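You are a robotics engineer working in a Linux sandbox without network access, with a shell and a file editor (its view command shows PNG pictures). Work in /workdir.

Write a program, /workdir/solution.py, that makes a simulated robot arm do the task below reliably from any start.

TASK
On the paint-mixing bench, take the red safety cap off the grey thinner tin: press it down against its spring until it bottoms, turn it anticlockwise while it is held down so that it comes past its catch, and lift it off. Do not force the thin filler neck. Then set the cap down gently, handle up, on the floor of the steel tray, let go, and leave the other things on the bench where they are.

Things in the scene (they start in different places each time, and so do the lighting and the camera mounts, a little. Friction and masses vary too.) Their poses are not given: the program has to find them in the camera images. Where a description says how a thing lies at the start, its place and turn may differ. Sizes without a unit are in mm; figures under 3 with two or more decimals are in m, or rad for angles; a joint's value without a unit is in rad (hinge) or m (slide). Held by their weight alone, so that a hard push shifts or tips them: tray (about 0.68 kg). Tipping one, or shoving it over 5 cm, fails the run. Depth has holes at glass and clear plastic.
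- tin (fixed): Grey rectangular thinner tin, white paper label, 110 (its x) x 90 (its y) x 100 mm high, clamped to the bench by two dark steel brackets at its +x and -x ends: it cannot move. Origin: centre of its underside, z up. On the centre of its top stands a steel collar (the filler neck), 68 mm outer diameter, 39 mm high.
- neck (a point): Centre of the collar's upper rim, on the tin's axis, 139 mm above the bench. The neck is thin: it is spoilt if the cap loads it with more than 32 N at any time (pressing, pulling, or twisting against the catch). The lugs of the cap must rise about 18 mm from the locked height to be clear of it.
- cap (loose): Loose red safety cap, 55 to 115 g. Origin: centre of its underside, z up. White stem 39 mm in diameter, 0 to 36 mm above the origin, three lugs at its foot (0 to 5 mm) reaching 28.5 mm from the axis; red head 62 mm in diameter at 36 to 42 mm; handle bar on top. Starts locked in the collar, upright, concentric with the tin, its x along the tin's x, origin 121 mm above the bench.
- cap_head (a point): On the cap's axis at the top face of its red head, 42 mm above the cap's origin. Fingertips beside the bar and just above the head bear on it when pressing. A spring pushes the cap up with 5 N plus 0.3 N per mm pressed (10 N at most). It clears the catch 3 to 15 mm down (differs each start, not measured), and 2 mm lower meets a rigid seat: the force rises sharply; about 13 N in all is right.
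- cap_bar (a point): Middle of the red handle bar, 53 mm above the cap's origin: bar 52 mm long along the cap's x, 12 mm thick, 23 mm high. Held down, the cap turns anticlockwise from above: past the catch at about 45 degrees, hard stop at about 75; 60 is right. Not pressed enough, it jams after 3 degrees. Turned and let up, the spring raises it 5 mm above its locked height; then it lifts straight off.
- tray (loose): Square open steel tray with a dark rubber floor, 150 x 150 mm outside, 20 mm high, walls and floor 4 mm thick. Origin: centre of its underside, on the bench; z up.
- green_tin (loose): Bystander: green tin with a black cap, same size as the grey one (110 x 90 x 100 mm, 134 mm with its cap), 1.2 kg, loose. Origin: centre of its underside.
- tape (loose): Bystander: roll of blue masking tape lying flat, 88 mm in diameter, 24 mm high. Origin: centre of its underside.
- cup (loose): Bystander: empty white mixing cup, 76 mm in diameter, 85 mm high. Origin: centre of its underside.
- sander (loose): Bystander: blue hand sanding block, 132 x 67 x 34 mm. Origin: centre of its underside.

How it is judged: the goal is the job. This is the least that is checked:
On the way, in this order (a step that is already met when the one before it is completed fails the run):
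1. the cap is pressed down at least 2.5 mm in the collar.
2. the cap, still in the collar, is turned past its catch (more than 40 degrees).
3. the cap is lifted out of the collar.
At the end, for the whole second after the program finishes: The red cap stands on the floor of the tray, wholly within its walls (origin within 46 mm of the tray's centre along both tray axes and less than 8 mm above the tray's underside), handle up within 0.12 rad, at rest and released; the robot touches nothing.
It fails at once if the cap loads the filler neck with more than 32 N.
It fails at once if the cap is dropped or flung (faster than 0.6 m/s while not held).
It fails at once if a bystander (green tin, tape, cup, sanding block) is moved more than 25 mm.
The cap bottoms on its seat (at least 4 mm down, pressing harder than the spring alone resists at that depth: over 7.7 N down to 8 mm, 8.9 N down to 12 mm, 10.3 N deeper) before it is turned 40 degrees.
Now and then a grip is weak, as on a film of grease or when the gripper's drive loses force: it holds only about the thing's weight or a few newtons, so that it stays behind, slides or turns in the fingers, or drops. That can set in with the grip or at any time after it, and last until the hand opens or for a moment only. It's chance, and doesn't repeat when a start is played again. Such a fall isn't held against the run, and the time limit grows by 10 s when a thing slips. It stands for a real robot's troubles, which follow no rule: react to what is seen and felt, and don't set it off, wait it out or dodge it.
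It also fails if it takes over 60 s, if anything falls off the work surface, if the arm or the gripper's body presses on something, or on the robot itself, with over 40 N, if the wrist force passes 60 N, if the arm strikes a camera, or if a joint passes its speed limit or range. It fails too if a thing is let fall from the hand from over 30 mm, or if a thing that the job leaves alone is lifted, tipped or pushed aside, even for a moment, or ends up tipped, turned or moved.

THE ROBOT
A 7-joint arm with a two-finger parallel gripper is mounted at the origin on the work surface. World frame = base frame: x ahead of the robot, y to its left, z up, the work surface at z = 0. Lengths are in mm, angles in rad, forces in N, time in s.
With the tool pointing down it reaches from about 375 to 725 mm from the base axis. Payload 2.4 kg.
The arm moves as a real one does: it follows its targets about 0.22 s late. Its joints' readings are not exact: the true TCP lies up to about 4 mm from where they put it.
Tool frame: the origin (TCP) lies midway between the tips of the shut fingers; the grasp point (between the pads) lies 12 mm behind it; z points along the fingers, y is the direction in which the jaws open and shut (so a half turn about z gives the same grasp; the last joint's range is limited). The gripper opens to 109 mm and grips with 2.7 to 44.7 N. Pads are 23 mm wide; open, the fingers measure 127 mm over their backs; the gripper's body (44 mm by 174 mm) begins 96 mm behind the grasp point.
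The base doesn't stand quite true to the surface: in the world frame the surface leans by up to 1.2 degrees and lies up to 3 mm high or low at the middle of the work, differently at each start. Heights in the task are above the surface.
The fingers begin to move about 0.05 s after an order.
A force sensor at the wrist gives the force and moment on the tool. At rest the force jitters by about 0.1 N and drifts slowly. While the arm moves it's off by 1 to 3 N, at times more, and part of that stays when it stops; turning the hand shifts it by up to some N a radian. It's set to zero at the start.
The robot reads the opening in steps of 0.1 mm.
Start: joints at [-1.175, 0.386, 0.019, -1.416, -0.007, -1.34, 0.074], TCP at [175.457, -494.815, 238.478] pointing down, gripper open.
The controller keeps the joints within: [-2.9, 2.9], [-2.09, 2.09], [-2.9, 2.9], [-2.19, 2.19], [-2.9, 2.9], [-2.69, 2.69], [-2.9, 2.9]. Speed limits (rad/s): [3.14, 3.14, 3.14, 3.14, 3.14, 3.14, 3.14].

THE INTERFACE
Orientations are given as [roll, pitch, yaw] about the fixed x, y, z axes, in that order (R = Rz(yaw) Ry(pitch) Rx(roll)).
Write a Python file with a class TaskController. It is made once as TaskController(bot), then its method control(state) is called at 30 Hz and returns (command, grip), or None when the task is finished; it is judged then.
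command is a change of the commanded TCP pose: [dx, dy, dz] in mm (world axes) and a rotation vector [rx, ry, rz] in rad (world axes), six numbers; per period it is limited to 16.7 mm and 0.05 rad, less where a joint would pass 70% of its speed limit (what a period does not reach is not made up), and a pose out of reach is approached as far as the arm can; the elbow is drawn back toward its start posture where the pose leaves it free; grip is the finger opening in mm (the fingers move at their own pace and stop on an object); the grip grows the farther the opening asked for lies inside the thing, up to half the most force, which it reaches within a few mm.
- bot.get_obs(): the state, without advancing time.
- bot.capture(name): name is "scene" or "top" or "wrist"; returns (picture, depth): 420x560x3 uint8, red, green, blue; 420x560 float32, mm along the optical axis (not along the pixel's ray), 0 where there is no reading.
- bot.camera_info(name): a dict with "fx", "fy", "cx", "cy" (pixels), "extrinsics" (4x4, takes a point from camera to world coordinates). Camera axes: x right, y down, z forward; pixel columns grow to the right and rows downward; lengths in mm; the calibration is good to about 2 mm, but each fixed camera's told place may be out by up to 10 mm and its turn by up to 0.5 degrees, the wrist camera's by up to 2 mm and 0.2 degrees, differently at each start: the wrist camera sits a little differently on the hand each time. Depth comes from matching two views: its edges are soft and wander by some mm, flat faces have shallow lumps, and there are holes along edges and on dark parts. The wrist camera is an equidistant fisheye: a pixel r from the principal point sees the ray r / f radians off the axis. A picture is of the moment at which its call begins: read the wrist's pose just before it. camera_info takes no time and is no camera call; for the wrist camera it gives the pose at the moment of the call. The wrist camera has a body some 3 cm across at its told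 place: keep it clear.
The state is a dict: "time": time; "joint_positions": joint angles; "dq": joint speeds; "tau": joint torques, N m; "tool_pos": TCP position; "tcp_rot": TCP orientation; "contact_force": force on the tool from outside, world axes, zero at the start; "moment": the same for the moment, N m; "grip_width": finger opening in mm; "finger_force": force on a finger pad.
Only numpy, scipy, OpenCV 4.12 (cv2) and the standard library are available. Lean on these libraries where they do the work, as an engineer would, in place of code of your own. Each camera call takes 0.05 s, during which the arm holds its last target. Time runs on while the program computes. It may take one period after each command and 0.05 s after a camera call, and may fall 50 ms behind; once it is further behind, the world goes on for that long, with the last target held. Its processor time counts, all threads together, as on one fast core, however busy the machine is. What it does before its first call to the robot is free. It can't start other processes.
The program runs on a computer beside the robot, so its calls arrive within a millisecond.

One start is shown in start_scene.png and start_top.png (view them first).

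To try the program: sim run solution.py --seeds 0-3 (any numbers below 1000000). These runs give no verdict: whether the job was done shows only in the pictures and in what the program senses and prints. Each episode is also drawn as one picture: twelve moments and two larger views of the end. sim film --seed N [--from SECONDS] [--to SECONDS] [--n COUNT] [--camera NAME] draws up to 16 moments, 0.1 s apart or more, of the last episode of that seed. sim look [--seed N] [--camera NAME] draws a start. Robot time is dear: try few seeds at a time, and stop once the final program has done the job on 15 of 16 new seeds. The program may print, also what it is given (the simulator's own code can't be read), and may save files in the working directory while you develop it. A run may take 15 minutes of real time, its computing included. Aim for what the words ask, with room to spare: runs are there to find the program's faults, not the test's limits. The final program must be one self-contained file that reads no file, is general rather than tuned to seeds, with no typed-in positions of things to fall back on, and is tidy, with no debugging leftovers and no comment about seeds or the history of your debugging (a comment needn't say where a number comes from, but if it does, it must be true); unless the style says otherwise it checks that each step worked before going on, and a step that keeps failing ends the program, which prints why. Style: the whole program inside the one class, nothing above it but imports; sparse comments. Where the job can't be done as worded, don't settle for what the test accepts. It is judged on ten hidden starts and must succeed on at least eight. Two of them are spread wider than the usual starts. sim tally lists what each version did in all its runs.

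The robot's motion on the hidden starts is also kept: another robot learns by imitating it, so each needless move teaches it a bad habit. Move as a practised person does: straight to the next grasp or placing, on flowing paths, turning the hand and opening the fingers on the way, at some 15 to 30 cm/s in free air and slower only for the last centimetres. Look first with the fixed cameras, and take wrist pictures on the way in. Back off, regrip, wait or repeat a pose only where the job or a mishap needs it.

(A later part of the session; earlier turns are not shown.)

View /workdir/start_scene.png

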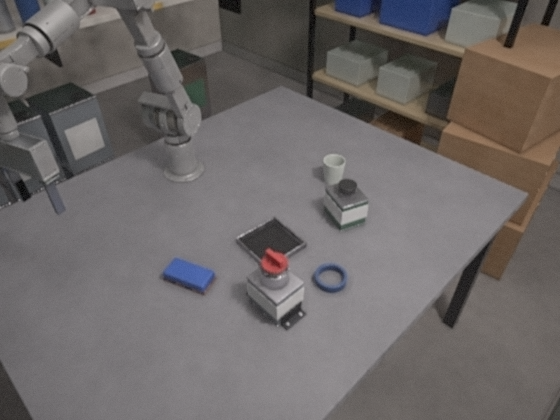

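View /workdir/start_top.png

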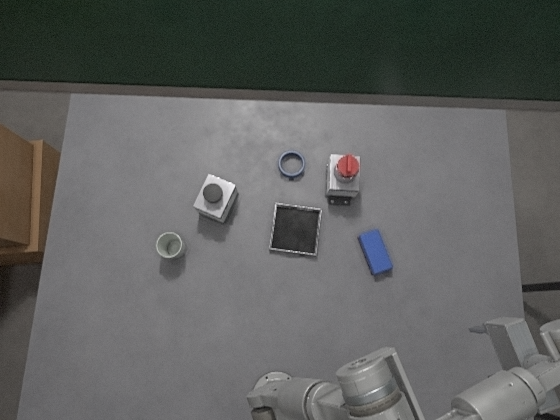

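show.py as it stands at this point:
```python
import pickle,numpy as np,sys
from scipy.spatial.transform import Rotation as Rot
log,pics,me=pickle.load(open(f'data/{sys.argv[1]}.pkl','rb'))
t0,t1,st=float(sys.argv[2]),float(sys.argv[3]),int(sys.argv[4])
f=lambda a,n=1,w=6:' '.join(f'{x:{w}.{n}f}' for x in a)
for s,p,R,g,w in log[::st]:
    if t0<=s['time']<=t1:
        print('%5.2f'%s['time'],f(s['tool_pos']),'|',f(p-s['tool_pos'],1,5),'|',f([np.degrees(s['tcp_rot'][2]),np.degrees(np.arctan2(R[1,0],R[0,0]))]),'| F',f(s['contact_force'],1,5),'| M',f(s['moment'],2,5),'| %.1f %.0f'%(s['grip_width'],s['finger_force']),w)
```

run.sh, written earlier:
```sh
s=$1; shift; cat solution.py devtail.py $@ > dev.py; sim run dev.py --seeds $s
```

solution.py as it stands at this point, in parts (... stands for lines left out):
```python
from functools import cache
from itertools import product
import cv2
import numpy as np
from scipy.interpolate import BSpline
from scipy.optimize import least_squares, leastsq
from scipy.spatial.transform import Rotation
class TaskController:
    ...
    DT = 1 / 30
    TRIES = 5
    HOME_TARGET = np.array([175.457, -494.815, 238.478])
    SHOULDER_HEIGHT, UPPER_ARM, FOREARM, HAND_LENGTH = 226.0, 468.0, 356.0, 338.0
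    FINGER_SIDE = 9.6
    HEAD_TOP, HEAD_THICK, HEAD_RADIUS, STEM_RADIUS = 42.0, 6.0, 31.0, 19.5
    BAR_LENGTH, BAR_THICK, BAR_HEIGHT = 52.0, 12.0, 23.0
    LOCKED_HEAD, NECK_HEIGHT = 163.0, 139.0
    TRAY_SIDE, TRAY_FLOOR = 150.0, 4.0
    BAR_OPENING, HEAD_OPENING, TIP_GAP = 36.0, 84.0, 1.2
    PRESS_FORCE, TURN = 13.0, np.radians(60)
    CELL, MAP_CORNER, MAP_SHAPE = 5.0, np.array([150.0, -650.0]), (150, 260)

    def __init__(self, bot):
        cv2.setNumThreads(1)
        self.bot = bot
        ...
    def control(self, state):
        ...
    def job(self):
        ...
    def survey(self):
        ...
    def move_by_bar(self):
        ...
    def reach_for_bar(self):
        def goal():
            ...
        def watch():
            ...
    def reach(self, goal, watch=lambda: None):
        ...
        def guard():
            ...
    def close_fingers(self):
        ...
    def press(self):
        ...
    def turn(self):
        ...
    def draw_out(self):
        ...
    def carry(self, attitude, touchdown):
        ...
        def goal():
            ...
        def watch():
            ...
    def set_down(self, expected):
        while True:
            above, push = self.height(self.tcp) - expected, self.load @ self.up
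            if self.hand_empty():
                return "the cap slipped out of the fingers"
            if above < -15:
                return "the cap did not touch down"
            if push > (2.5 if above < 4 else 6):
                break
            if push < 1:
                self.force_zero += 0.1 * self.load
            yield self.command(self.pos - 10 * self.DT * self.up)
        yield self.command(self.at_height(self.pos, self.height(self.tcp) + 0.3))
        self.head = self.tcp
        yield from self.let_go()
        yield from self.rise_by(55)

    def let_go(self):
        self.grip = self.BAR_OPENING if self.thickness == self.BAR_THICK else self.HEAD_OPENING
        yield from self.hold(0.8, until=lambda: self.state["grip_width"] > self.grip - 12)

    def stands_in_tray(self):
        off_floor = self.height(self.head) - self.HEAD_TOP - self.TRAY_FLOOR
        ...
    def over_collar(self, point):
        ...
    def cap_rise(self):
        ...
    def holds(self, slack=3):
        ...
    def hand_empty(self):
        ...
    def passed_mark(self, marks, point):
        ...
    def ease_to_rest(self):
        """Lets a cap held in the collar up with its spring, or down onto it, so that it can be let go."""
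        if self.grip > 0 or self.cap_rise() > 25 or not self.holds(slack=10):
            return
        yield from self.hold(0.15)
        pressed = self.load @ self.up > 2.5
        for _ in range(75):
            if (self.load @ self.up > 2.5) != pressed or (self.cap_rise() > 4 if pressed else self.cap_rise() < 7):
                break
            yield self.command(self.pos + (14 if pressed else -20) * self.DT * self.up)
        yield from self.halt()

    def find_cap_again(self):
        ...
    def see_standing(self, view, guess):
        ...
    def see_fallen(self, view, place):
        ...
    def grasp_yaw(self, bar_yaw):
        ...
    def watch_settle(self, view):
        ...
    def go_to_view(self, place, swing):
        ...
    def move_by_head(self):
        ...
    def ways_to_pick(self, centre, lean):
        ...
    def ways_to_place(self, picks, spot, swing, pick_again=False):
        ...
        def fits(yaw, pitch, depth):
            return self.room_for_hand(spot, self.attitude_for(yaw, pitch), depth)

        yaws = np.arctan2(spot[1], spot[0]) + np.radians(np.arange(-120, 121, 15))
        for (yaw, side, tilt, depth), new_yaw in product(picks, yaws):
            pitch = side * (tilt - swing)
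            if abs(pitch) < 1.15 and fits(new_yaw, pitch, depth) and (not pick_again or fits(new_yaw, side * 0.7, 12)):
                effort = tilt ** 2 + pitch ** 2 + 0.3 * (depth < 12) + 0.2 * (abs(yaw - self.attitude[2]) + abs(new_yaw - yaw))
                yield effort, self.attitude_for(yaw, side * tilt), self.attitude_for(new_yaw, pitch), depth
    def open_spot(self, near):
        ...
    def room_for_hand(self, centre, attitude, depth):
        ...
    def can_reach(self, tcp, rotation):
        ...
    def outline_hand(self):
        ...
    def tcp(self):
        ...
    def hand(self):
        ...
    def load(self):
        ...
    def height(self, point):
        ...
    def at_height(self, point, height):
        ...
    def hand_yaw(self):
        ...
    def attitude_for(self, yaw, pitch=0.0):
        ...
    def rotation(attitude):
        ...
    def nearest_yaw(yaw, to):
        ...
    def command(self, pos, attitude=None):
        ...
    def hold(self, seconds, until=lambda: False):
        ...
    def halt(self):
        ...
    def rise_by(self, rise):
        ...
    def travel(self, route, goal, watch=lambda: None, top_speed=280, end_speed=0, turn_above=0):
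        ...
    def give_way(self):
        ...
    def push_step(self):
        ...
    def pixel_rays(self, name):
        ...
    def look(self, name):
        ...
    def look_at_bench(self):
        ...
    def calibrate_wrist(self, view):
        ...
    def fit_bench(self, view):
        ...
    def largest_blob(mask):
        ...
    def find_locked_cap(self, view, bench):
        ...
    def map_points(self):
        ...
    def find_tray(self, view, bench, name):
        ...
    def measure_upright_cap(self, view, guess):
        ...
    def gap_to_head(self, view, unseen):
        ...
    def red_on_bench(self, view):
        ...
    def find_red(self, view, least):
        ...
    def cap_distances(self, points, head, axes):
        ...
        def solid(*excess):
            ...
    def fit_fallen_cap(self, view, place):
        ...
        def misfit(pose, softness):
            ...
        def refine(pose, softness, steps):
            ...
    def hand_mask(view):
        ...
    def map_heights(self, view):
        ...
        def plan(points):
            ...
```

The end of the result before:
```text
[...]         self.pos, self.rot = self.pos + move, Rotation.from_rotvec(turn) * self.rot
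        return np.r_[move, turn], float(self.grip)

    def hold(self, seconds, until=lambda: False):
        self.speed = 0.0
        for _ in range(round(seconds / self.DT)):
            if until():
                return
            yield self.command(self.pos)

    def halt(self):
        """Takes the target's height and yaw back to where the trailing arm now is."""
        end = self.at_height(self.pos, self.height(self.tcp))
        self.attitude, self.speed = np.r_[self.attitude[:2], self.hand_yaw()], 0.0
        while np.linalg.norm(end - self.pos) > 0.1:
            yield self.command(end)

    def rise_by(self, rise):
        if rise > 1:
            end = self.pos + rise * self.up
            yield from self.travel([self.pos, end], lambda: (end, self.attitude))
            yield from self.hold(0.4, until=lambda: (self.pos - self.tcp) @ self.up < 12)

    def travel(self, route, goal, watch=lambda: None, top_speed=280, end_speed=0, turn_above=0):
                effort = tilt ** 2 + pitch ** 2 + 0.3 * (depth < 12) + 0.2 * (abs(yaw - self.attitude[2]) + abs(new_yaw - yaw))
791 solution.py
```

```bash
cd /workdir; python3 - <<'E'
s=open('/workdir/solution.py').read()
def rep(a,b,n=1):
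    global s
    assert s.count(a)==n,(s.count(a),a)
    s=s.replace(a,b)
rep('or not self.holds(slack=10):','or self.hand_empty():')
rep('''                effort = tilt ** 2 + pitch ** 2 + 0.3 * (depth < 12) + 0.2 * (abs(yaw - self.attitude[2]) + abs(new_yaw - yaw))
''','''                turning = abs(yaw - self.attitude[2]) + abs(new_yaw - yaw)
                effort = tilt ** 2 + pitch ** 2 + 0.3 * (depth < 12) + 0.2 * turning
''')
open('/workdir/solution.py','w').write(s)
E
sh run.sh 20-23
```

```text
seed 20: ran (12.06 s, 0.06 s of it while the program computed)
  peaks (forces smoothed over 0.04 s; joint_speed as a share of its limit): {'wrist_N': 18.13, 'joint_speed': 0.3}
  printed:
    Done: the cap stands in the tray.
    cap [ 661. -132.  166.] yaw 2 top-err -2.8 tray [413. -76.] end off [-0.2  0.3] h 46.1 | turn Fz 13.0..18.6 side 3.1 pull -1.1 ffmin 22 gap 1.4 depth 5.8 maxdt 0.08
    log r19618199 t=10.71
seed 21: ran (12.79 s, 0.12 s of it while the program computed)
  peaks (forces smoothed over 0.04 s; joint_speed as a share of its limit): {'wrist_N': 17.96, 'joint_speed': 0.3}
  printed:
    Done: the cap stands in the tray.
    cap [650. 155. 159.] yaw -23 top-err 1.0 tray [492.  -8.] end off [0.8 0.2] h 46.2 | turn Fz 13.0..18.6 side 2.5 pull -1.3 ffmin 22 gap 1.3 depth 7.1 maxdt 0.08
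    log r19622435 t=11.44
seed 22: ran (12.3 s)
  peaks (forces smoothed over 0.04 s; joint_speed as a share of its limit): {'wrist_N': 18.79, 'joint_speed': 0.3}
  printed:
    Done: the cap stands in the tray.
    cap [ 599. -226.  160.] yaw 9 top-err -1.1 tray [458. -25.] end off [-9.4  2.6] h 46.1 | turn Fz 12.7..18.8 side 2.9 pull -1.3 ffmin 22 gap 1.4 depth 11.6 maxdt 0.08
    log r19619605 t=10.95
seed 23: ran (13.0 s, 0.07 s of it while the program computed)
  peaks (forces smoothed over 0.04 s; joint_speed as a share of its limit): {'wrist_N': 17.09, 'joint_speed': 0.3}
  printed:
    Done: the cap stands in the tray.
    cap [564. 105. 165.] yaw -22 top-err -0.5 tray [500. -53.] end off [-0.1  0.8] h 46.1 | turn Fz 12.3..18.1 side 3.4 pull -2.3 ffmin 22 gap 1.4 depth 14.0 maxdt 0.08
    log r19622841 t=11.65
seed 20 drawn, picture: /workdir/pics/film_30_20.png
seed 21 drawn, picture: /workdir/pics/film_30_21.png
seed 22 drawn, picture: /workdir/pics/film_30_22.png
seed 23 drawn, picture: /workdir/pics/film_30_23.png
4 run
```

```bash
cd /workdir; python3 show.py r19619605 8.8 11 2
```

View /workdir/pics/film_30_22.png

```text
 8.80  466.7  -28.9  159.3 |  -8.0   3.7 -49.1 |   69.7   69.0 | F   1.8   0.8  -0.8 | M  0.05  0.01  0.01 | 12.0 22 move_by_bar/carry/travel
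 8.87  464.0  -25.7  148.1 |  -5.4   0.4 -50.6 |   69.7   69.0 | F   0.9   0.3   0.8 | M  0.02  0.03 -0.01 | 12.0 22 move_by_bar/carry/travel
 8.93  462.8  -23.7  135.9 |  -4.3  -1.6 -49.7 |   69.6   69.0 | F   1.7   0.2  -1.2 | M  0.05  0.03 -0.02 | 12.0 22 move_by_bar/carry/travel
 9.00  461.8  -22.7  122.9 |  -3.4  -2.6 -46.5 |   69.6   69.0 | F   1.5   0.2  -2.0 | M  0.01  0.01 -0.00 | 12.0 22 move_by_bar/carry/travel
 9.07  461.2  -22.3  110.3 |  -2.9  -3.1 -42.5 |   69.6   69.0 | F   0.0  -0.4  -1.1 | M  0.02  0.00 -0.01 | 12.0 22 move_by_bar/carry/travel
 9.18  460.6  -21.9   90.8 |  -2.3  -3.4 -32.0 |   69.6   69.0 | F   0.3   1.9  -0.8 | M  0.02  0.00 -0.01 | 12.0 22 move_by_bar/carry/travel
 9.25  460.3  -22.1   82.6 |  -2.0  -3.2 -28.9 |   69.5   69.0 | F   0.9   1.6  -0.8 | M  0.02 -0.00 -0.02 | 12.0 22 move_by_bar/carry/travel
 9.32  460.3  -22.4   75.1 |  -2.1  -3.0 -25.0 |   69.5   69.0 | F   0.7   0.7  -1.3 | M  0.01 -0.00 -0.01 | 12.0 22 move_by_bar/carry/travel
 9.38  460.2  -23.0   67.9 |  -2.0  -2.4 -20.1 |   69.4   69.0 | F   0.6  -0.3   0.1 | M  0.01 -0.02  0.01 | 12.0 22 move_by_bar/carry/travel
 9.45  459.7  -23.7   61.5 |  -1.5  -1.7 -14.4 |   69.3   69.0 | F   1.0   0.5  -0.4 | M  0.01  0.00 -0.00 | 12.0 22 move_by_bar/carry/set_down
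 9.52  459.2  -24.7   56.4 |  -1.0  -0.7  -9.9 |   69.2   69.0 | F   1.1   0.4  -1.2 | M  0.02 -0.00 -0.01 | 12.0 22 move_by_bar/carry/set_down
 9.58  458.8  -25.9   52.8 |  -0.7   0.5  -7.0 |   69.1   69.0 | F   0.0  -0.6  -0.4 | M  0.02 -0.01 -0.02 | 12.0 22 move_by_bar/carry/set_down
 9.65  458.6  -26.0   50.3 |  -0.4   0.6  -5.2 |   69.0   69.0 | F   0.3  -0.1  -0.9 | M  0.00 -0.01  0.00 | 12.0 22 move_by_bar/carry/set_down
 9.72  458.5  -25.9   48.5 |  -0.4   0.5  -4.1 |   69.0   69.0 | F   0.2   0.2  -0.5 | M  0.01 -0.00 -0.00 | 12.0 22 move_by_bar/carry/set_down
 9.78  458.4  -25.7   47.2 |  -0.3   0.3  -3.4 |   69.1   69.0 | F   0.2  -0.3  -0.6 | M  0.01  0.00 -0.01 | 12.0 22 move_by_bar/carry/set_down
 9.85  458.4  -25.6   46.2 |  -0.2   0.3  -3.0 |   69.1   69.0 | F  -0.1  -0.0  -0.4 | M  0.02  0.00 -0.02 | 12.0 22 move_by_bar/carry/set_down
 9.92  458.3  -25.5   45.3 |  -0.2   0.1  -2.8 |   69.1   69.0 | F   0.5   0.1  -0.5 | M -0.01  0.01 -0.01 | 12.0 22 move_by_bar/carry/set_down
 9.98  458.4  -25.5   44.8 |  -0.2   0.1   0.3 |   69.0   69.0 | F   0.3   0.2   6.0 | M  0.08  0.17 -0.01 | 12.0 22 move_by_bar/carry/set_down
10.05  458.4  -25.5   44.7 |  -0.2   0.1   0.3 |   69.1   69.0 | F   0.0   0.1  12.0 | M  0.06  0.34 -0.02 | 12.0 22 move_by_bar/carry/set_down/let_go/hold
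10.12  459.0  -25.2   44.2 |  -0.8  -0.2   0.9 |   69.1   69.0 | F   0.9   0.6   3.8 | M -0.03 -0.04 -0.01 | 15.1 2 move_by_bar/carry/set_down/let_go/hold
10.18  459.2  -25.4   44.2 |  -1.0   0.0   0.8 |   69.2   69.0 | F   1.2   0.5   1.7 | M -0.00 -0.13 -0.02 | 23.1 1 move_by_bar/carry/set_down/let_go/hold
10.25  458.1  -25.6   44.2 |   0.1   0.2   2.8 |   69.1   69.0 | F   0.5   0.4   1.3 | M -0.03 -0.04  0.01 | 31.8 1 move_by_bar/carry/set_down/rise_by/travel
10.32  457.5  -25.4   44.3 |   0.7   0.0   7.4 |   69.1   69.0 | F   0.2  -0.4   0.4 | M -0.01 -0.01 -0.02 | 35.0 0 move_by_bar/carry/set_down/rise_by/travel
10.38  456.6  -25.4   44.7 |   1.7   0.0  14.3 |   69.1   69.0 | F   0.7  -0.3  -0.6 | M  0.00  0.00 -0.00 | 35.8 0 move_by_bar/carry/set_down/rise_by/travel
10.45  455.8  -25.4   46.0 |   2.7   0.1  22.7 |   69.1   69.0 | F  -0.0   0.4  -0.6 | M  0.01  0.03 -0.01 | 35.9 0 move_by_bar/carry/set_down/rise_by/travel
10.52  456.2  -25.4   49.8 |   2.3   0.1  27.7 |   69.1   69.0 | F   0.5   0.1  -0.5 | M -0.01 -0.02 -0.02 | 36.0 0 move_by_bar/carry/set_down/rise_by/travel
10.58  456.9  -25.4   56.2 |   1.7   0.1  28.7 |   69.1   69.0 | F  -0.6  -0.0  -0.2 | M -0.01 -0.02 -0.01 | 36.0 0 move_by_bar/carry/set_down/rise_by/travel
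10.65  457.6  -25.4   63.9 |   1.0   0.1  27.0 |   69.1   69.0 | F  -0.1  -0.2  -0.0 | M  0.00 -0.01 -0.01 | 36.0 0 move_by_bar/carry/set_down/rise_by/travel
10.72  458.2  -25.4   71.8 |   0.5   0.1  23.1 |   69.1   69.0 | F   1.1  -0.3  -0.0 | M  0.00 -0.01  0.00 | 36.0 0 move_by_bar/carry/set_down/rise_by/travel
10.78  458.5  -25.4   79.2 |   0.2   0.1  18.3 |   69.1   69.0 | F  -0.6  -0.6   1.3 | M  0.01  0.00 -0.01 | 36.0 0 move_by_bar/carry/set_down/rise_by/travel
10.85  458.6  -25.4   85.4 |   0.1   0.1  13.8 |   69.1   69.0 | F  -0.4   0.1   0.5 | M  0.00 -0.01 -0.00 | 36.0 0 move_by_bar/carry/set_down/rise_by/travel
10.92  458.7  -25.3   90.2 |  -0.0   0.1   9.8 |   69.1   69.0 | F   0.0  -0.2  -0.4 | M -0.01 -0.00 -0.02 | 36.0 0 move_by_bar/carry/set_down/rise_by/travel
```

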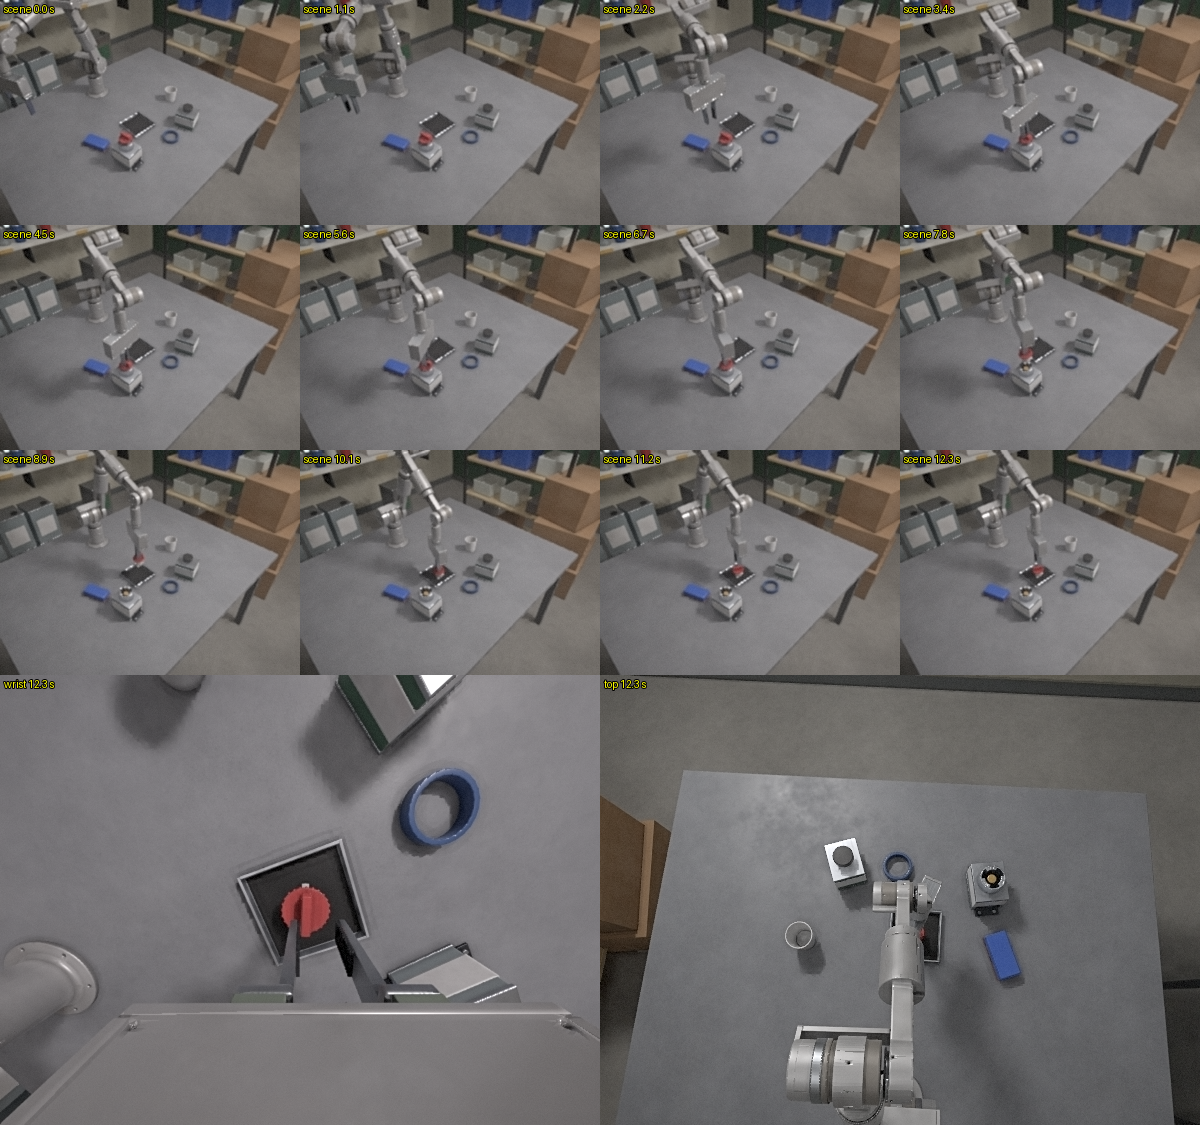

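```bash
cd /workdir; python3 - <<'E'
s=open('/workdir/solution.py').read()
def rep(a,b,n=1):
    global s
    assert s.count(a)==n,(s.count(a),a)
    s=s.replace(a,b)
rep('''        yield self.command(self.at_height(self.pos, self.height(self.tcp) + 0.3))
        self.head = self.tcp
        yield from self.let_go()
        yield from self.rise_by(55)
''','''        # Easing up as the fingers part keeps their tips from dragging the cap.
        self.head = self.tcp
        yield self.command(self.at_height(self.pos, self.height(self.tcp) + 2))
        yield from self.let_go(clearance=0.4)
        yield from self.rise_by(55)
''')
rep('def let_go(self):','def let_go(self, clearance=12):')
rep('''self.state["grip_width"] > self.grip - 12)''','''self.state["grip_width"] > self.thickness + clearance)''')
rep('36.0, 84.0, 1.2','36.0, 84.0, 1.5')
open('/workdir/solution.py','w').write(s)
E
sh run.sh 22; python3 show.py $(ls -t data | head -1 | sed 's/.pkl//') 9.7 10.7 1
```

```text
seed 22: ran (12.17 s)
  peaks (forces smoothed over 0.04 s; joint_speed as a share of its limit): {'wrist_N': 18.77, 'joint_speed': 0.3}
  printed:
    Done: the cap stands in the tray.
    cap [ 599. -226.  160.] yaw 9 top-err -1.1 tray [458. -25.] end off [0.8 0.1] h 46.1 | turn Fz 12.6..18.8 side 2.9 pull -1.3 ffmin 22 gap 1.7 depth 11.3 maxdt 0.08
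    log r19703179 t=10.82
seed 22 drawn, picture: /workdir/pics/film_31_22.png
1 run
 9.72  458.5  -25.9   48.8 |  -0.3   0.5  -4.0 |   69.1   69.0 | F   0.2   0.2  -0.5 | M  0.01 -0.00 -0.00 | 12.0 22 move_by_bar/carry/set_down
 9.75  458.5  -25.8   48.1 |  -0.3   0.4  -3.7 |   69.1   69.0 | F  -0.4  -0.3  -0.5 | M  0.02  0.00  0.00 | 12.0 22 move_by_bar/carry/set_down
 9.78  458.5  -25.8   47.5 |  -0.3   0.4  -3.4 |   69.1   69.0 | F   0.2  -0.2  -0.6 | M  0.01  0.00 -0.01 | 12.0 22 move_by_bar/carry/set_down
 9.82  458.4  -25.7   46.9 |  -0.2   0.3  -3.2 |   69.1   69.0 | F   0.0  -0.2  -0.5 | M  0.00  0.00 -0.01 | 12.0 22 move_by_bar/carry/set_down
 9.85  458.4  -25.7   46.4 |  -0.2   0.3  -3.0 |   69.1   69.0 | F  -0.1  -0.0  -0.4 | M  0.02  0.00 -0.02 | 12.0 22 move_by_bar/carry/set_down
 9.88  458.4  -25.6   46.0 |  -0.2   0.2  -2.9 |   69.1   69.0 | F   0.4   0.0  -0.4 | M  0.00  0.00 -0.01 | 12.0 22 move_by_bar/carry/set_down
 9.92  458.3  -25.6   45.5 |  -0.2   0.2  -2.8 |   69.1   69.0 | F   0.5   0.1  -0.5 | M -0.01  0.01 -0.01 | 12.0 22 move_by_bar/carry/set_down
 9.95  458.3  -25.5   45.1 |  -0.1   0.1  -2.7 |   69.1   69.0 | F   0.3   0.1   0.5 | M  0.02 -0.02  0.00 | 12.0 22 move_by_bar/carry/set_down
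 9.98  458.4  -25.6   45.1 |  -0.2   0.1   2.0 |   69.1   69.0 | F   0.2   0.2   6.0 | M  0.08  0.17 -0.01 | 12.0 22 move_by_bar/carry/set_down
10.02  458.4  -25.5   45.0 |  -0.2   0.1   2.1 |   69.1   69.0 | F   0.2   0.3  10.4 | M  0.11  0.31 -0.02 | 12.0 22 move_by_bar/carry/set_down/let_go/hold
10.05  458.4  -25.5   45.0 |  -0.2   0.1   2.0 |   69.1   69.0 | F   0.1   0.0  11.5 | M  0.05  0.31 -0.02 | 12.0 22 move_by_bar/carry/set_down/let_go/hold
10.08  458.6  -25.4   44.9 |  -0.4   0.0   2.8 |   69.1   69.0 | F   1.6  -0.2   0.9 | M -0.06 -0.03 -0.01 | 12.5 0 move_by_bar/carry/set_down/rise_by/travel
10.12  458.9  -25.1   44.6 |  -0.6  -0.3   4.4 |   69.1   69.0 | F   0.9   0.4  -0.3 | M  0.02 -0.00 -0.01 | 15.1 0 move_by_bar/carry/set_down/rise_by/travel
10.15  459.0  -25.2   44.8 |  -0.7  -0.2   6.3 |   69.1   69.0 | F   1.2   0.1  -0.0 | M  0.00 -0.09 -0.01 | 18.8 0 move_by_bar/carry/set_down/rise_by/travel
10.18  458.1  -25.2   44.7 |   0.1  -0.2   9.0 |   69.1   69.0 | F   0.4   0.8   0.4 | M  0.04  0.00 -0.02 | 23.3 0 move_by_bar/carry/set_down/rise_by/travel
10.22  457.0  -25.4   44.9 |   1.3  -0.0  12.1 |   69.1   69.0 | F   0.6   0.9   0.4 | M -0.00 -0.01 -0.02 | 27.8 0 move_by_bar/carry/set_down/rise_by/travel
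10.25  455.8  -25.5   45.2 |   2.5   0.1  15.9 |   69.1   69.0 | F  -0.8   0.6  -0.1 | M -0.01  0.09  0.01 | 31.8 0 move_by_bar/carry/set_down/rise_by/travel
10.28  455.7  -25.6   45.8 |   2.7   0.2  19.9 |   69.1   69.0 | F   0.4  -0.3  -0.4 | M -0.01  0.01 -0.01 | 33.9 0 move_by_bar/carry/set_down/rise_by/travel
10.32  455.9  -25.5   47.2 |   2.5   0.2  23.4 |   69.1   69.0 | F   0.2  -0.7   0.4 | M -0.01 -0.02 -0.03 | 35.0 0 move_by_bar/carry/set_down/rise_by/travel
10.35  456.2  -25.5   49.2 |   2.3   0.2  26.1 |   69.1   69.0 | F  -0.5  -0.8  -0.8 | M -0.00 -0.01 -0.01 | 35.5 0 move_by_bar/carry/set_down/rise_by/travel
10.38  456.5  -25.5   51.7 |   2.0   0.1  27.8 |   69.1   69.0 | F   0.6  -0.3  -1.4 | M  0.00  0.00  0.00 | 35.8 0 move_by_bar/carry/set_down/rise_by/travel
10.42  456.8  -25.5   54.8 |   1.8   0.2  28.6 |   69.1   69.0 | F   0.2   0.3  -1.3 | M -0.00 -0.01  0.00 | 35.9 0 move_by_bar/carry/set_down/rise_by/travel
10.45  457.1  -25.5   58.3 |   1.5   0.2  28.6 |   69.1   69.0 | F   0.2   0.8  -0.4 | M  0.02  0.00 -0.00 | 35.9 0 move_by_bar/carry/set_down/rise_by/travel
10.48  457.5  -25.5   62.1 |   1.2   0.2  28.0 |   69.1   69.0 | F   0.2   0.4   0.0 | M -0.00 -0.01 -0.02 | 36.0 0 move_by_bar/carry/set_down/rise_by/travel
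10.52  457.8  -25.5   66.0 |   0.9   0.2  26.8 |   69.1   69.0 | F   0.6   0.1  -0.0 | M -0.01 -0.02 -0.02 | 36.0 0 move_by_bar/carry/set_down/rise_by/travel
10.55  458.1  -25.5   70.0 |   0.6   0.1  25.1 |   69.1   69.0 | F  -0.3   0.1  -0.4 | M -0.00 -0.01 -0.00 | 36.0 0 move_by_bar/carry/set_down/rise_by/travel
10.58  458.3  -25.5   73.9 |   0.4   0.1  23.0 |   69.1   69.0 | F  -0.6  -0.0   0.1 | M -0.01 -0.02 -0.01 | 36.0 0 move_by_bar/carry/set_down/rise_by/travel
10.62  458.5  -25.4   77.7 |   0.2   0.1  20.6 |   69.1   69.0 | F  -0.7  -0.5   0.2 | M -0.00  0.00  0.00 | 36.0 0 move_by_bar/carry/set_down/rise_by/travel
10.65  458.6  -25.4   81.3 |   0.1   0.1  18.2 |   69.1   69.0 | F  -0.1  -0.1   0.2 | M  0.00 -0.01 -0.01 | 36.0 0 move_by_bar/carry/set_down/rise_by/travel
10.68  458.7  -25.4   84.5 |   0.0   0.1  15.9 |   69.1   69.0 | F   0.3   1.0  -0.2 | M -0.00 -0.01 -0.02 | 36.0 0 move_by_bar/carry/set_down/rise_by/travel
```

```bash
cd /workdir; sim run solution.py --seeds 1000-1007
```

```text
seed 1000: ran (12.58 s, 0.05 s of it while the program computed)
  peaks (forces smoothed over 0.04 s; joint_speed as a share of its limit): {'wrist_N': 19.32, 'joint_speed': 0.3}
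  printed:
    Done: the cap stands in the tray.
seed 1001: ran (14.15 s, 0.05 s of it while the program computed)
  peaks (forces smoothed over 0.04 s; joint_speed as a share of its limit): {'wrist_N': 18.06, 'joint_speed': 0.3}
  printed:
    Done: the cap stands in the tray.
seed 1002: ran (11.66 s, 0.06 s of it while the program computed)
  peaks (forces smoothed over 0.04 s; joint_speed as a share of its limit): {'wrist_N': 18.12, 'joint_speed': 0.3}
  printed:
    Done: the cap stands in the tray.
seed 1003: ran (12.09 s, 0.06 s of it while the program computed)
  peaks (forces smoothed over 0.04 s; joint_speed as a share of its limit): {'wrist_N': 16.83, 'joint_speed': 0.3}
  printed:
    Done: the cap stands in the tray.
seed 1004: ran (13.13 s)
  peaks (forces smoothed over 0.04 s; joint_speed as a share of its limit): {'wrist_N': 17.61, 'joint_speed': 0.3}
  printed:
    Done: the cap stands in the tray.
seed 1005: ran (15.62 s)
  peaks (forces smoothed over 0.04 s; joint_speed as a share of its limit): {'wrist_N': 18.47, 'joint_speed': 0.3}
  printed:
    7.4 s: the grip gave way in the collar
    8.7 s: the cap stayed behind in the collar
    Done: the cap stands in the tray.
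seed 1006: ran (12.78 s, 0.05 s of it while the program computed)
  peaks (forces smoothed over 0.04 s; joint_speed as a share of its limit): {'wrist_N': 18.11, 'joint_speed': 0.3}
  printed:
    Done: the cap stands in the tray.
seed 1007: ran (12.82 s, 0.06 s of it while the program computed)
  peaks (forces smoothed over 0.04 s; joint_speed as a share of its limit): {'wrist_N': 18.7, 'joint_speed': 0.3}
  printed:
    Done: the cap stands in the tray.
seed 1000 drawn, picture: /workdir/pics/film_39_1000.png
seed 1001 drawn, picture: /workdir/pics/film_39_1001.png
seed 1002 drawn, picture: /workdir/pics/film_39_1002.png
seed 1003 drawn, picture: /workdir/pics/film_39_1003.png
seed 1004 drawn, picture: /workdir/pics/film_39_1004.png
seed 1005 drawn, picture: /workdir/pics/film_39_1005.png
seed 1006 drawn, picture: /workdir/pics/film_39_1006.png
seed 1007 drawn, picture: /workdir/pics/film_39_1007.png
8 run
```

```bash
cd /workdir; sim film --seed 1005 --from 7.1 --to 10.1 --n 16 --camera wrist; cat > ends.py <<'E'
import cv2,glob,sys,numpy as np
ims=[]
for k in range(int(sys.argv[1]),int(sys.argv[2])+1):
    im=cv2.imread(sorted(glob.glob(f'pics/film_*_{k}.png'))[0])
    a=np.hstack([im[:225,:300],im[450:675,900:]]); b=im[675:,:600]
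    ims.append(np.vstack([a,b]))
cv2.imwrite('a.png',cv2.resize(np.vstack([np.hstack(ims[i:i+4]) for i in (0,4)]),None,fx=.85,fy=.85,interpolation=cv2.INTER_AREA))
E
python3 ends.py 1000 1007; ls -t pics | head -2
```

View /workdir/a.png

```text
picture: /workdir/pics/part_0_1005.png
part_0_1005.png
film_39_1007.png
```

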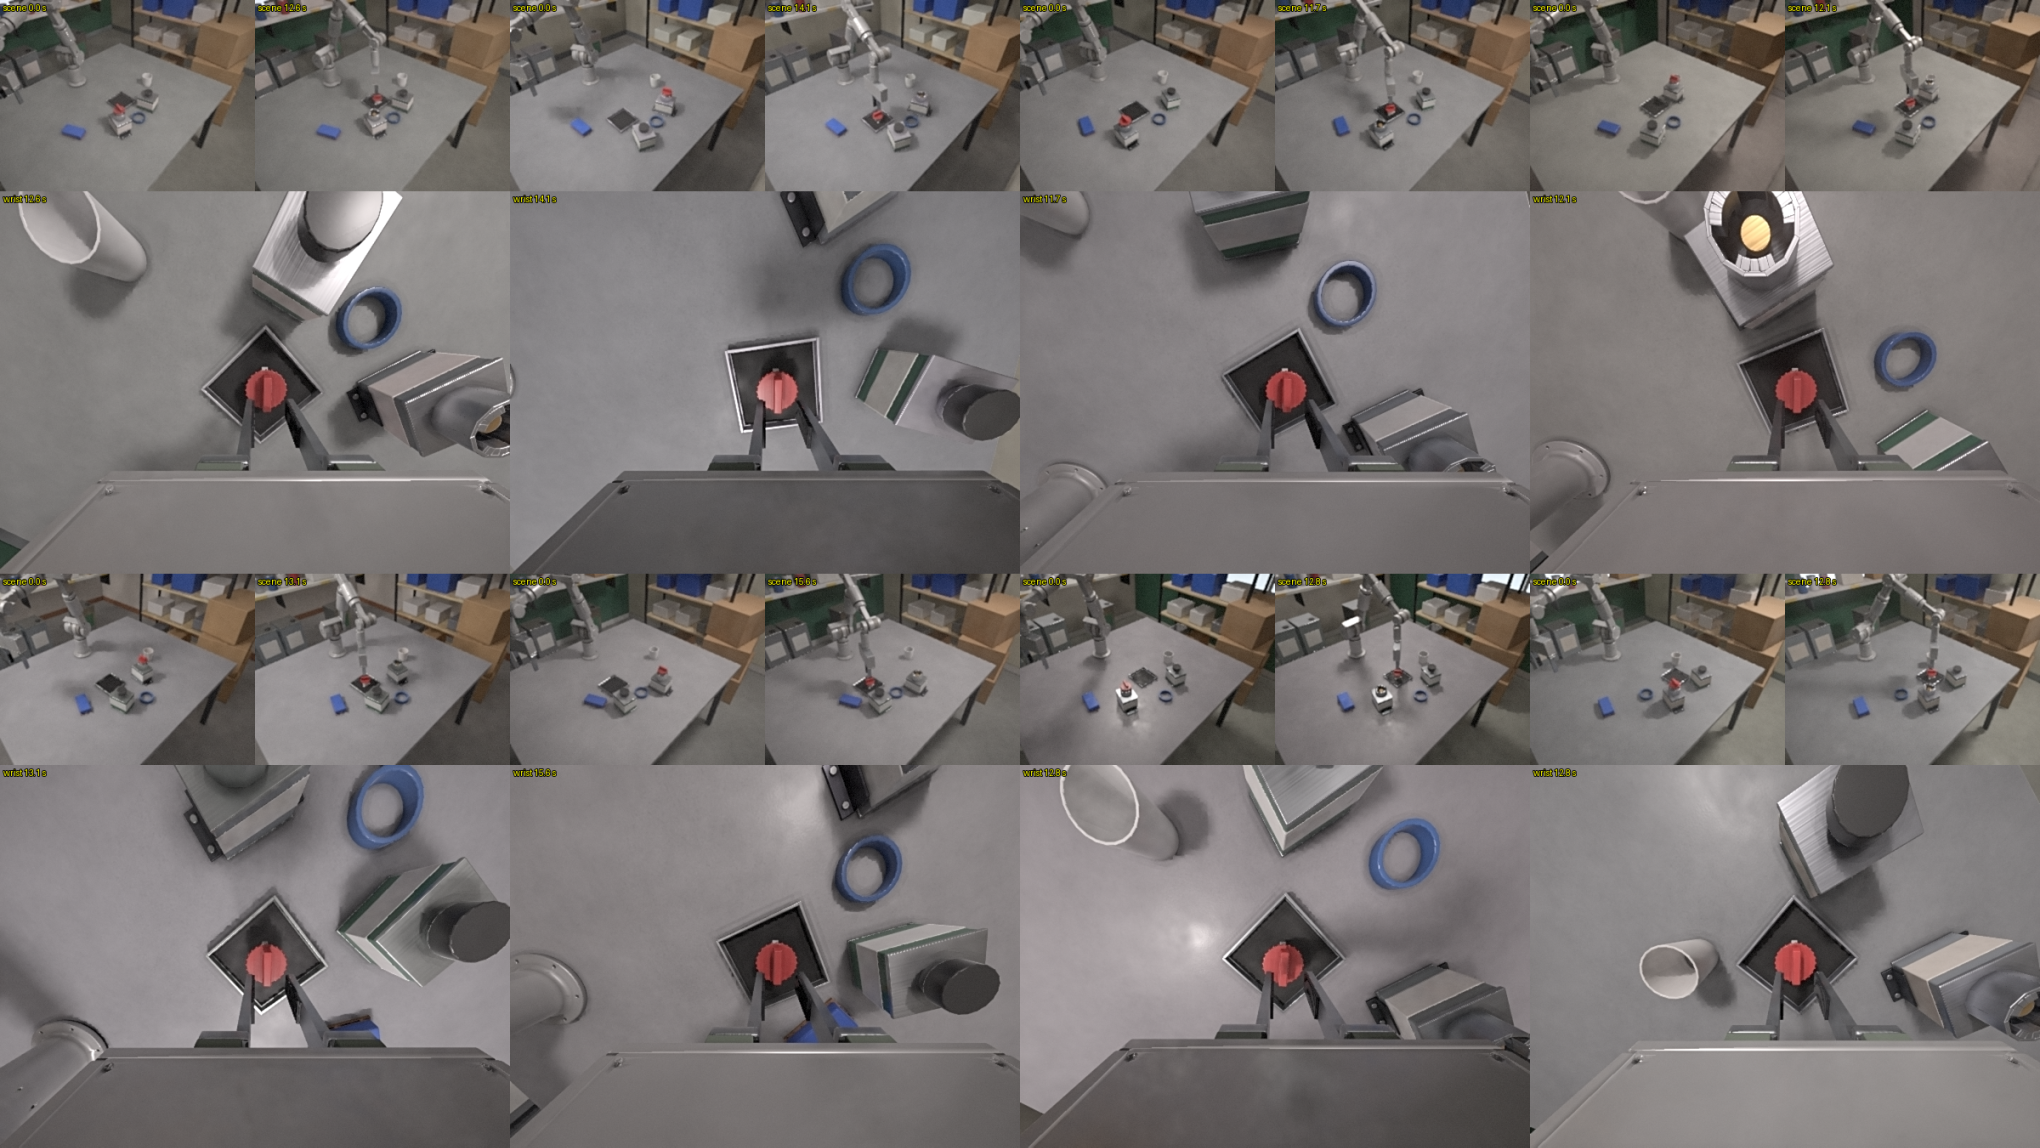

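View /workdir/pics/part_0_1005.png

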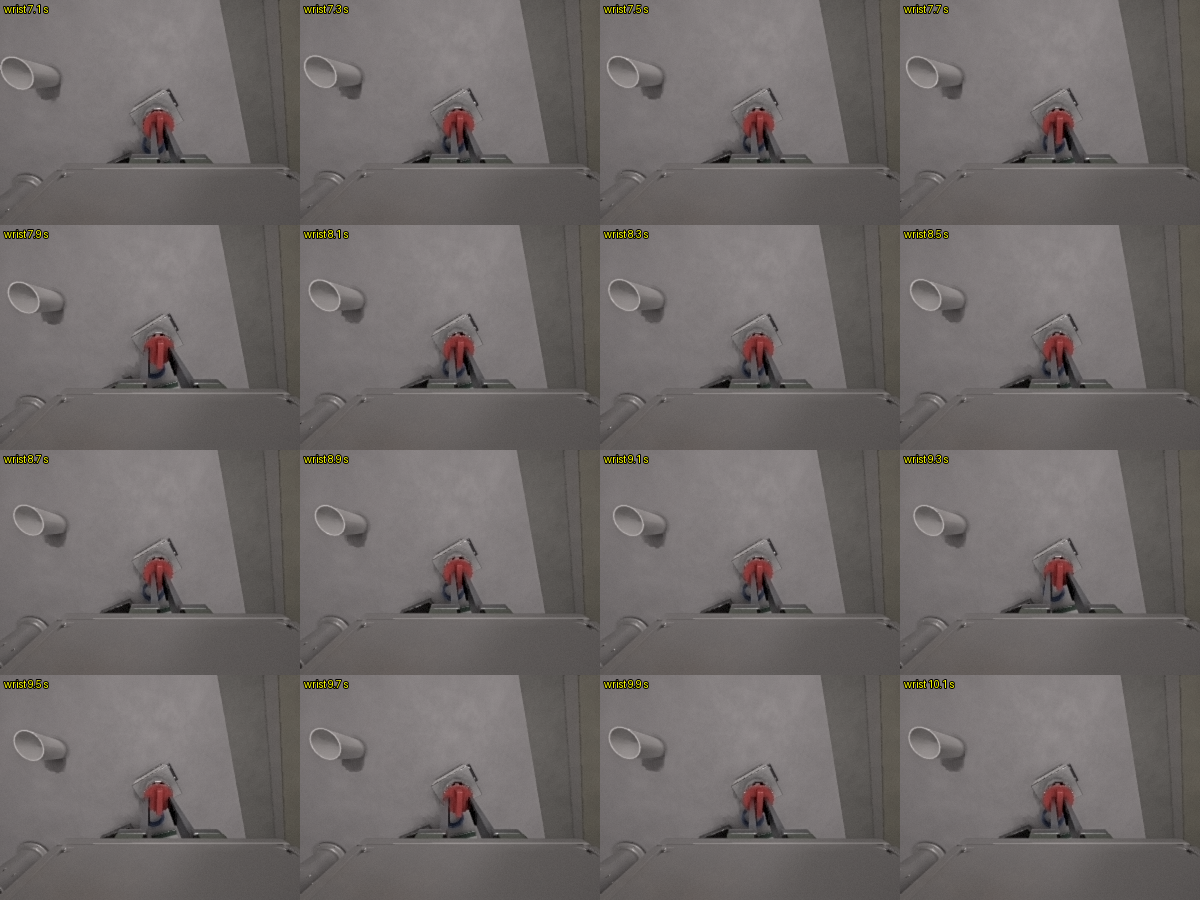

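```bash
cd /workdir; cat > i_weak.py <<'E'

_Log = TaskController
class TaskController(_Log):
    opened=False
    def control(self, s):
        if self.locked_head is not None and self.grip>0: self.opened=True
        if not self.opened and self.where().endswith('draw_out'): s=dict(s); s['finger_force']=3.0
        return super().control(s)
    def gap_to_head(self,v,u):
        r=super().gap_to_head(v,u); print('%.2f gap before %.1f seen %.1f'%(self.state['time'],self.gap,r)); return r
E
sh run.sh 1005 i_weak.py
```

```bash
cd /workdir; sim run solution.py --seeds 1008-1015; python3 ends.py 1008 1015
```

View /workdir/a.png

```text
seed 1005: ran (14.18 s)
  peaks (forces smoothed over 0.04 s; joint_speed as a share of its limit): {'wrist_N': 18.47, 'joint_speed': 0.3}
  printed:
    7.4 s: the grip gave way in the collar
    9.02 gap before 1.2 seen 1.2
    10.67 gap before 1.2 seen 1.1
    11.02 gap before 1.1 seen 1.4
    Done: the cap stands in the tray.
    cap [663. 106. 161.] yaw 6 top-err -0.3 tray [426. -96.] end off [ 0.6 -0.4] h 46.0 | turn Fz 12.6..18.2 side 3.5 pull -1.8 ffmin 3 gap 1.4 depth 7.0 maxdt 0.08
    log r20112891 t=12.83
seed 1005 drawn, picture: /workdir/pics/film_40_1005.png
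1 run
```

```text
seed 1008: ran (11.95 s, 0.05 s of it while the program computed)
  peaks (forces smoothed over 0.04 s; joint_speed as a share of its limit): {'wrist_N': 16.39, 'joint_speed': 0.3}
  printed:
    Done: the cap stands in the tray.
seed 1009: ran (12.7 s)
  peaks (forces smoothed over 0.04 s; joint_speed as a share of its limit): {'wrist_N': 18.81, 'joint_speed': 0.3}
  printed:
    Done: the cap stands in the tray.
seed 1010: ran (12.63 s)
  peaks (forces smoothed over 0.04 s; joint_speed as a share of its limit): {'wrist_N': 16.77, 'joint_speed': 0.3}
  printed:
    Done: the cap stands in the tray.
seed 1011: ran (13.8 s)
  peaks (forces smoothed over 0.04 s; joint_speed as a share of its limit): {'wrist_N': 18.75, 'joint_speed': 0.3}
  printed:
    Done: the cap stands in the tray.
seed 1012: ran (13.57 s)
  peaks (forces smoothed over 0.04 s; joint_speed as a share of its limit): {'wrist_N': 18.41, 'joint_speed': 0.3}
  printed:
    Done: the cap stands in the tray.
seed 1013: ran (12.53 s)
  peaks (forces smoothed over 0.04 s; joint_speed as a share of its limit): {'wrist_N': 17.49, 'joint_speed': 0.3}
  printed:
    Done: the cap stands in the tray.
seed 1014: ran (11.77 s)
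  peaks (forces smoothed over 0.04 s; joint_speed as a share of its limit): {'wrist_N': 16.76, 'joint_speed': 0.3}
  printed:
    Done: the cap stands in the tray.
seed 1015: ran (12.87 s)
  peaks (forces smoothed over 0.04 s; joint_speed as a share of its limit): {'wrist_N': 18.38, 'joint_speed': 0.3}
  printed:
    Done: the cap stands in the tray.
seed 1008 drawn, picture: /workdir/pics/film_48_1008.png
seed 1009 drawn, picture: /workdir/pics/film_48_1009.png
seed 1010 drawn, picture: /workdir/pics/film_48_1010.png
seed 1011 drawn, picture: /workdir/pics/film_48_1011.png
seed 1012 drawn, picture: /workdir/pics/film_48_1012.png
seed 1013 drawn, picture: /workdir/pics/film_48_1013.png
seed 1014 drawn, picture: /workdir/pics/film_48_1014.png
seed 1015 drawn, picture: /workdir/pics/film_48_1015.png
8 run
```

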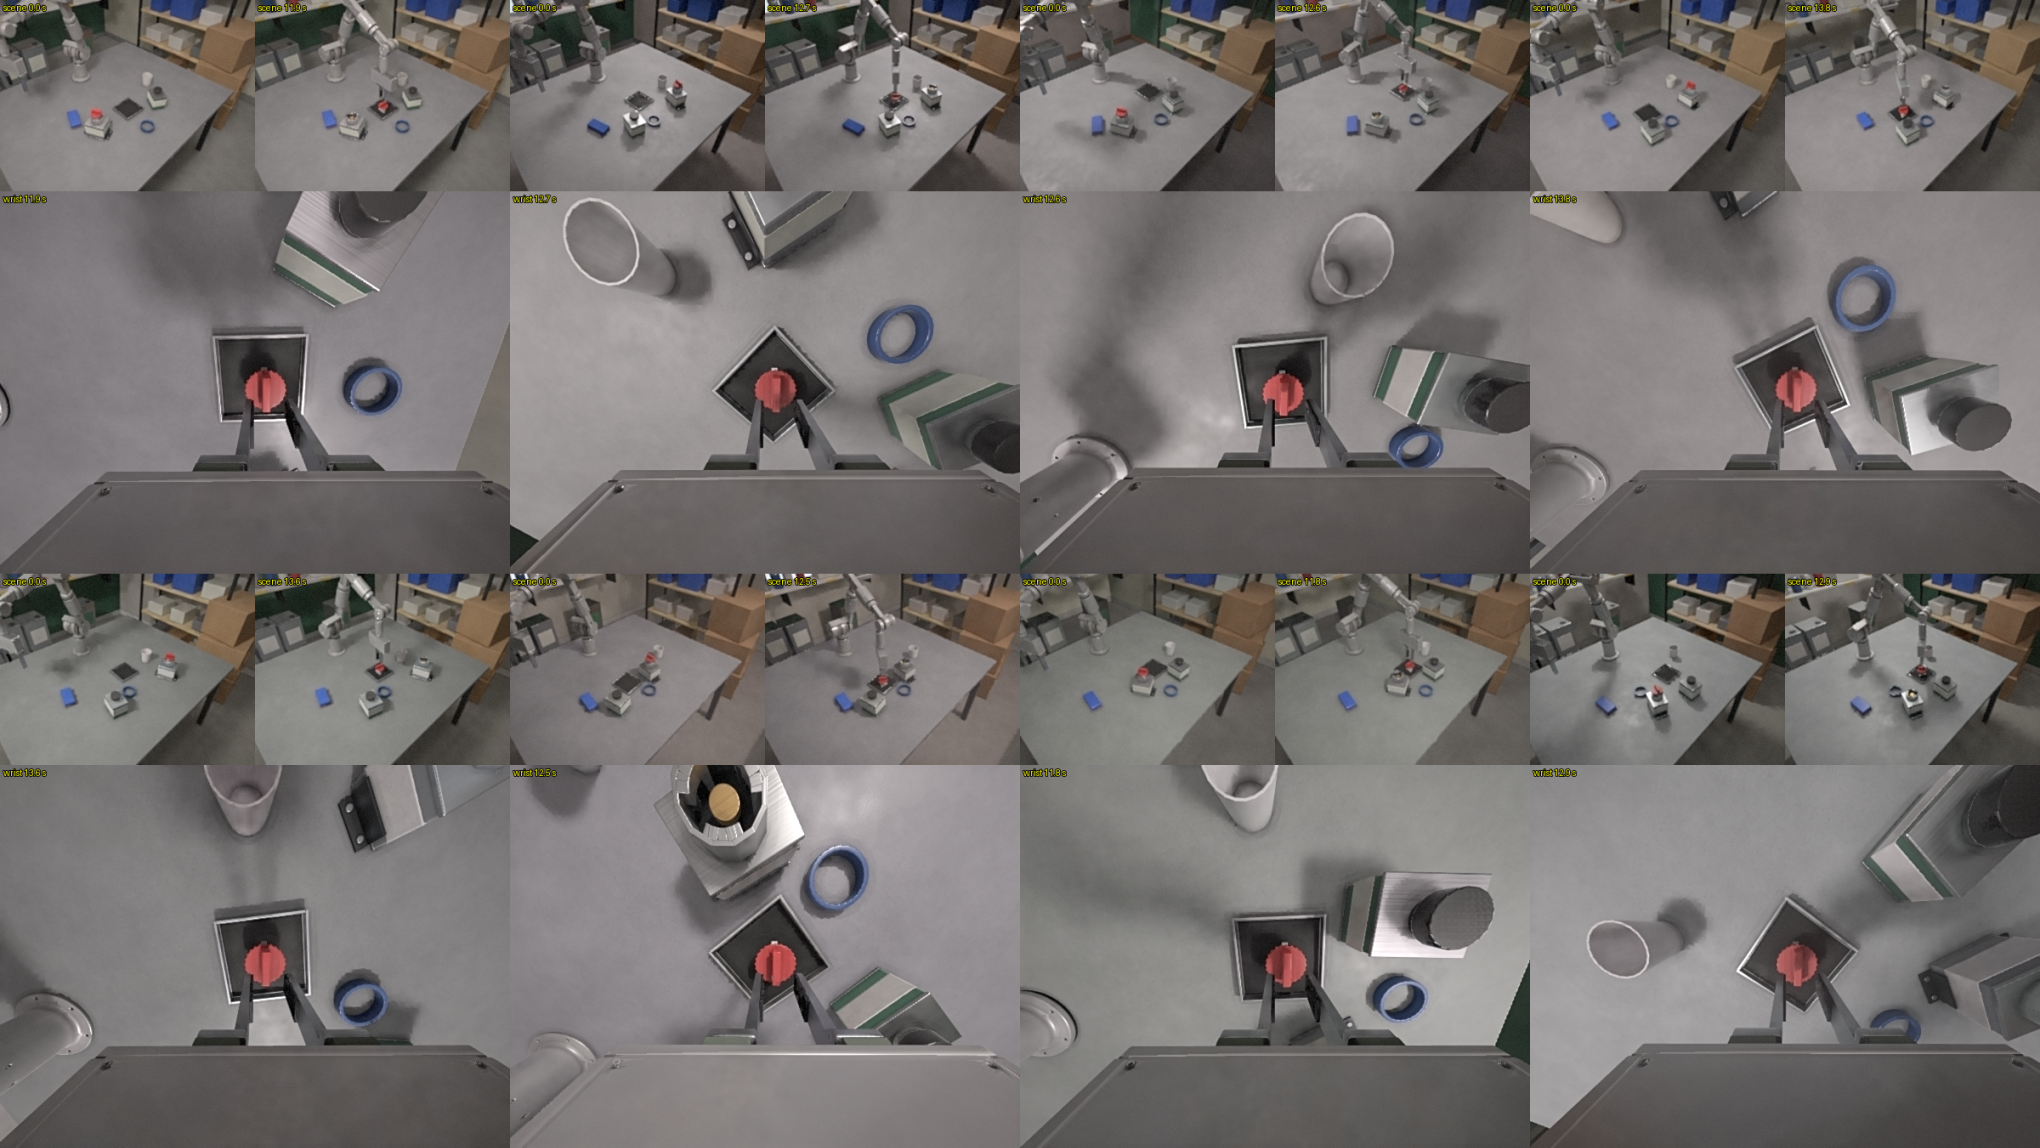

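```bash
cd /workdir; sim tally | tail -8; mkdir -p dev; mv probe*.py v[0-4].py fit*.py off*.py i_*.py inj.py devtail.py dev.py keep.py show.py weak.py noise.py ends.py run.sh a.png b.png data dev/; rm -rf __pycache__; ls; grep -n -i -E 'seed|dbg|debug|open\(' solution.py; grep -n '#' solution.py
```

```text
version 9, dev.py: 1 runs, on seeds 10; peak wrist force 18 N, highest fall 0 mm, largest shift of a thing to be left alone 0 mm
version 10, dev.py: 1 runs, on seeds 11; peak wrist force 18 N, highest fall 0 mm, largest shift of a thing to be left alone 0 mm
version 11, dev.py: 1 runs, on seeds 8; peak wrist force 17 N, highest fall 53 mm, largest shift of a thing to be left alone 0 mm
version 12, dev.py: 4 runs, on seeds 12-15; peak wrist force 19 N, highest fall 139 mm, largest shift of a thing to be left alone 3 mm
version 13, dev.py: 4 runs, on seeds 20-23; peak wrist force 19 N, highest fall 0 mm, largest shift of a thing to be left alone 0 mm
version 14, dev.py: 1 runs, on seeds 22; peak wrist force 19 N, highest fall 0 mm, largest shift of a thing to be left alone 0 mm
version 15, solution.py as it stands: 16 runs, on seeds 1000-1015; peak wrist force 19 N, highest fall 0 mm, largest shift of a thing to be left alone 0 mm
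version 16, dev.py: 1 runs, on seeds 1005; peak wrist force 18 N, highest fall 0 mm, largest shift of a thing to be left alone 0 mm
dev
pics
solution.py
start_scene.png
start_top.png
35:        # Commands add to the start target, and the arm rests a few mm off it.
59:    # The job
107:            # Both cameras have now seen the cap, which shows the fixed camera's error.
176:        # The sensor is zeroed here, unless the fingertips were already bearing on the head.
271:        # Easing up as the fingers part keeps their tips from dragging the cap.
305:    # Mishaps
388:            # On its back or facing the wrong way: first lay it on its side where there is room.
463:    # Moving
574:    # Seeing
```

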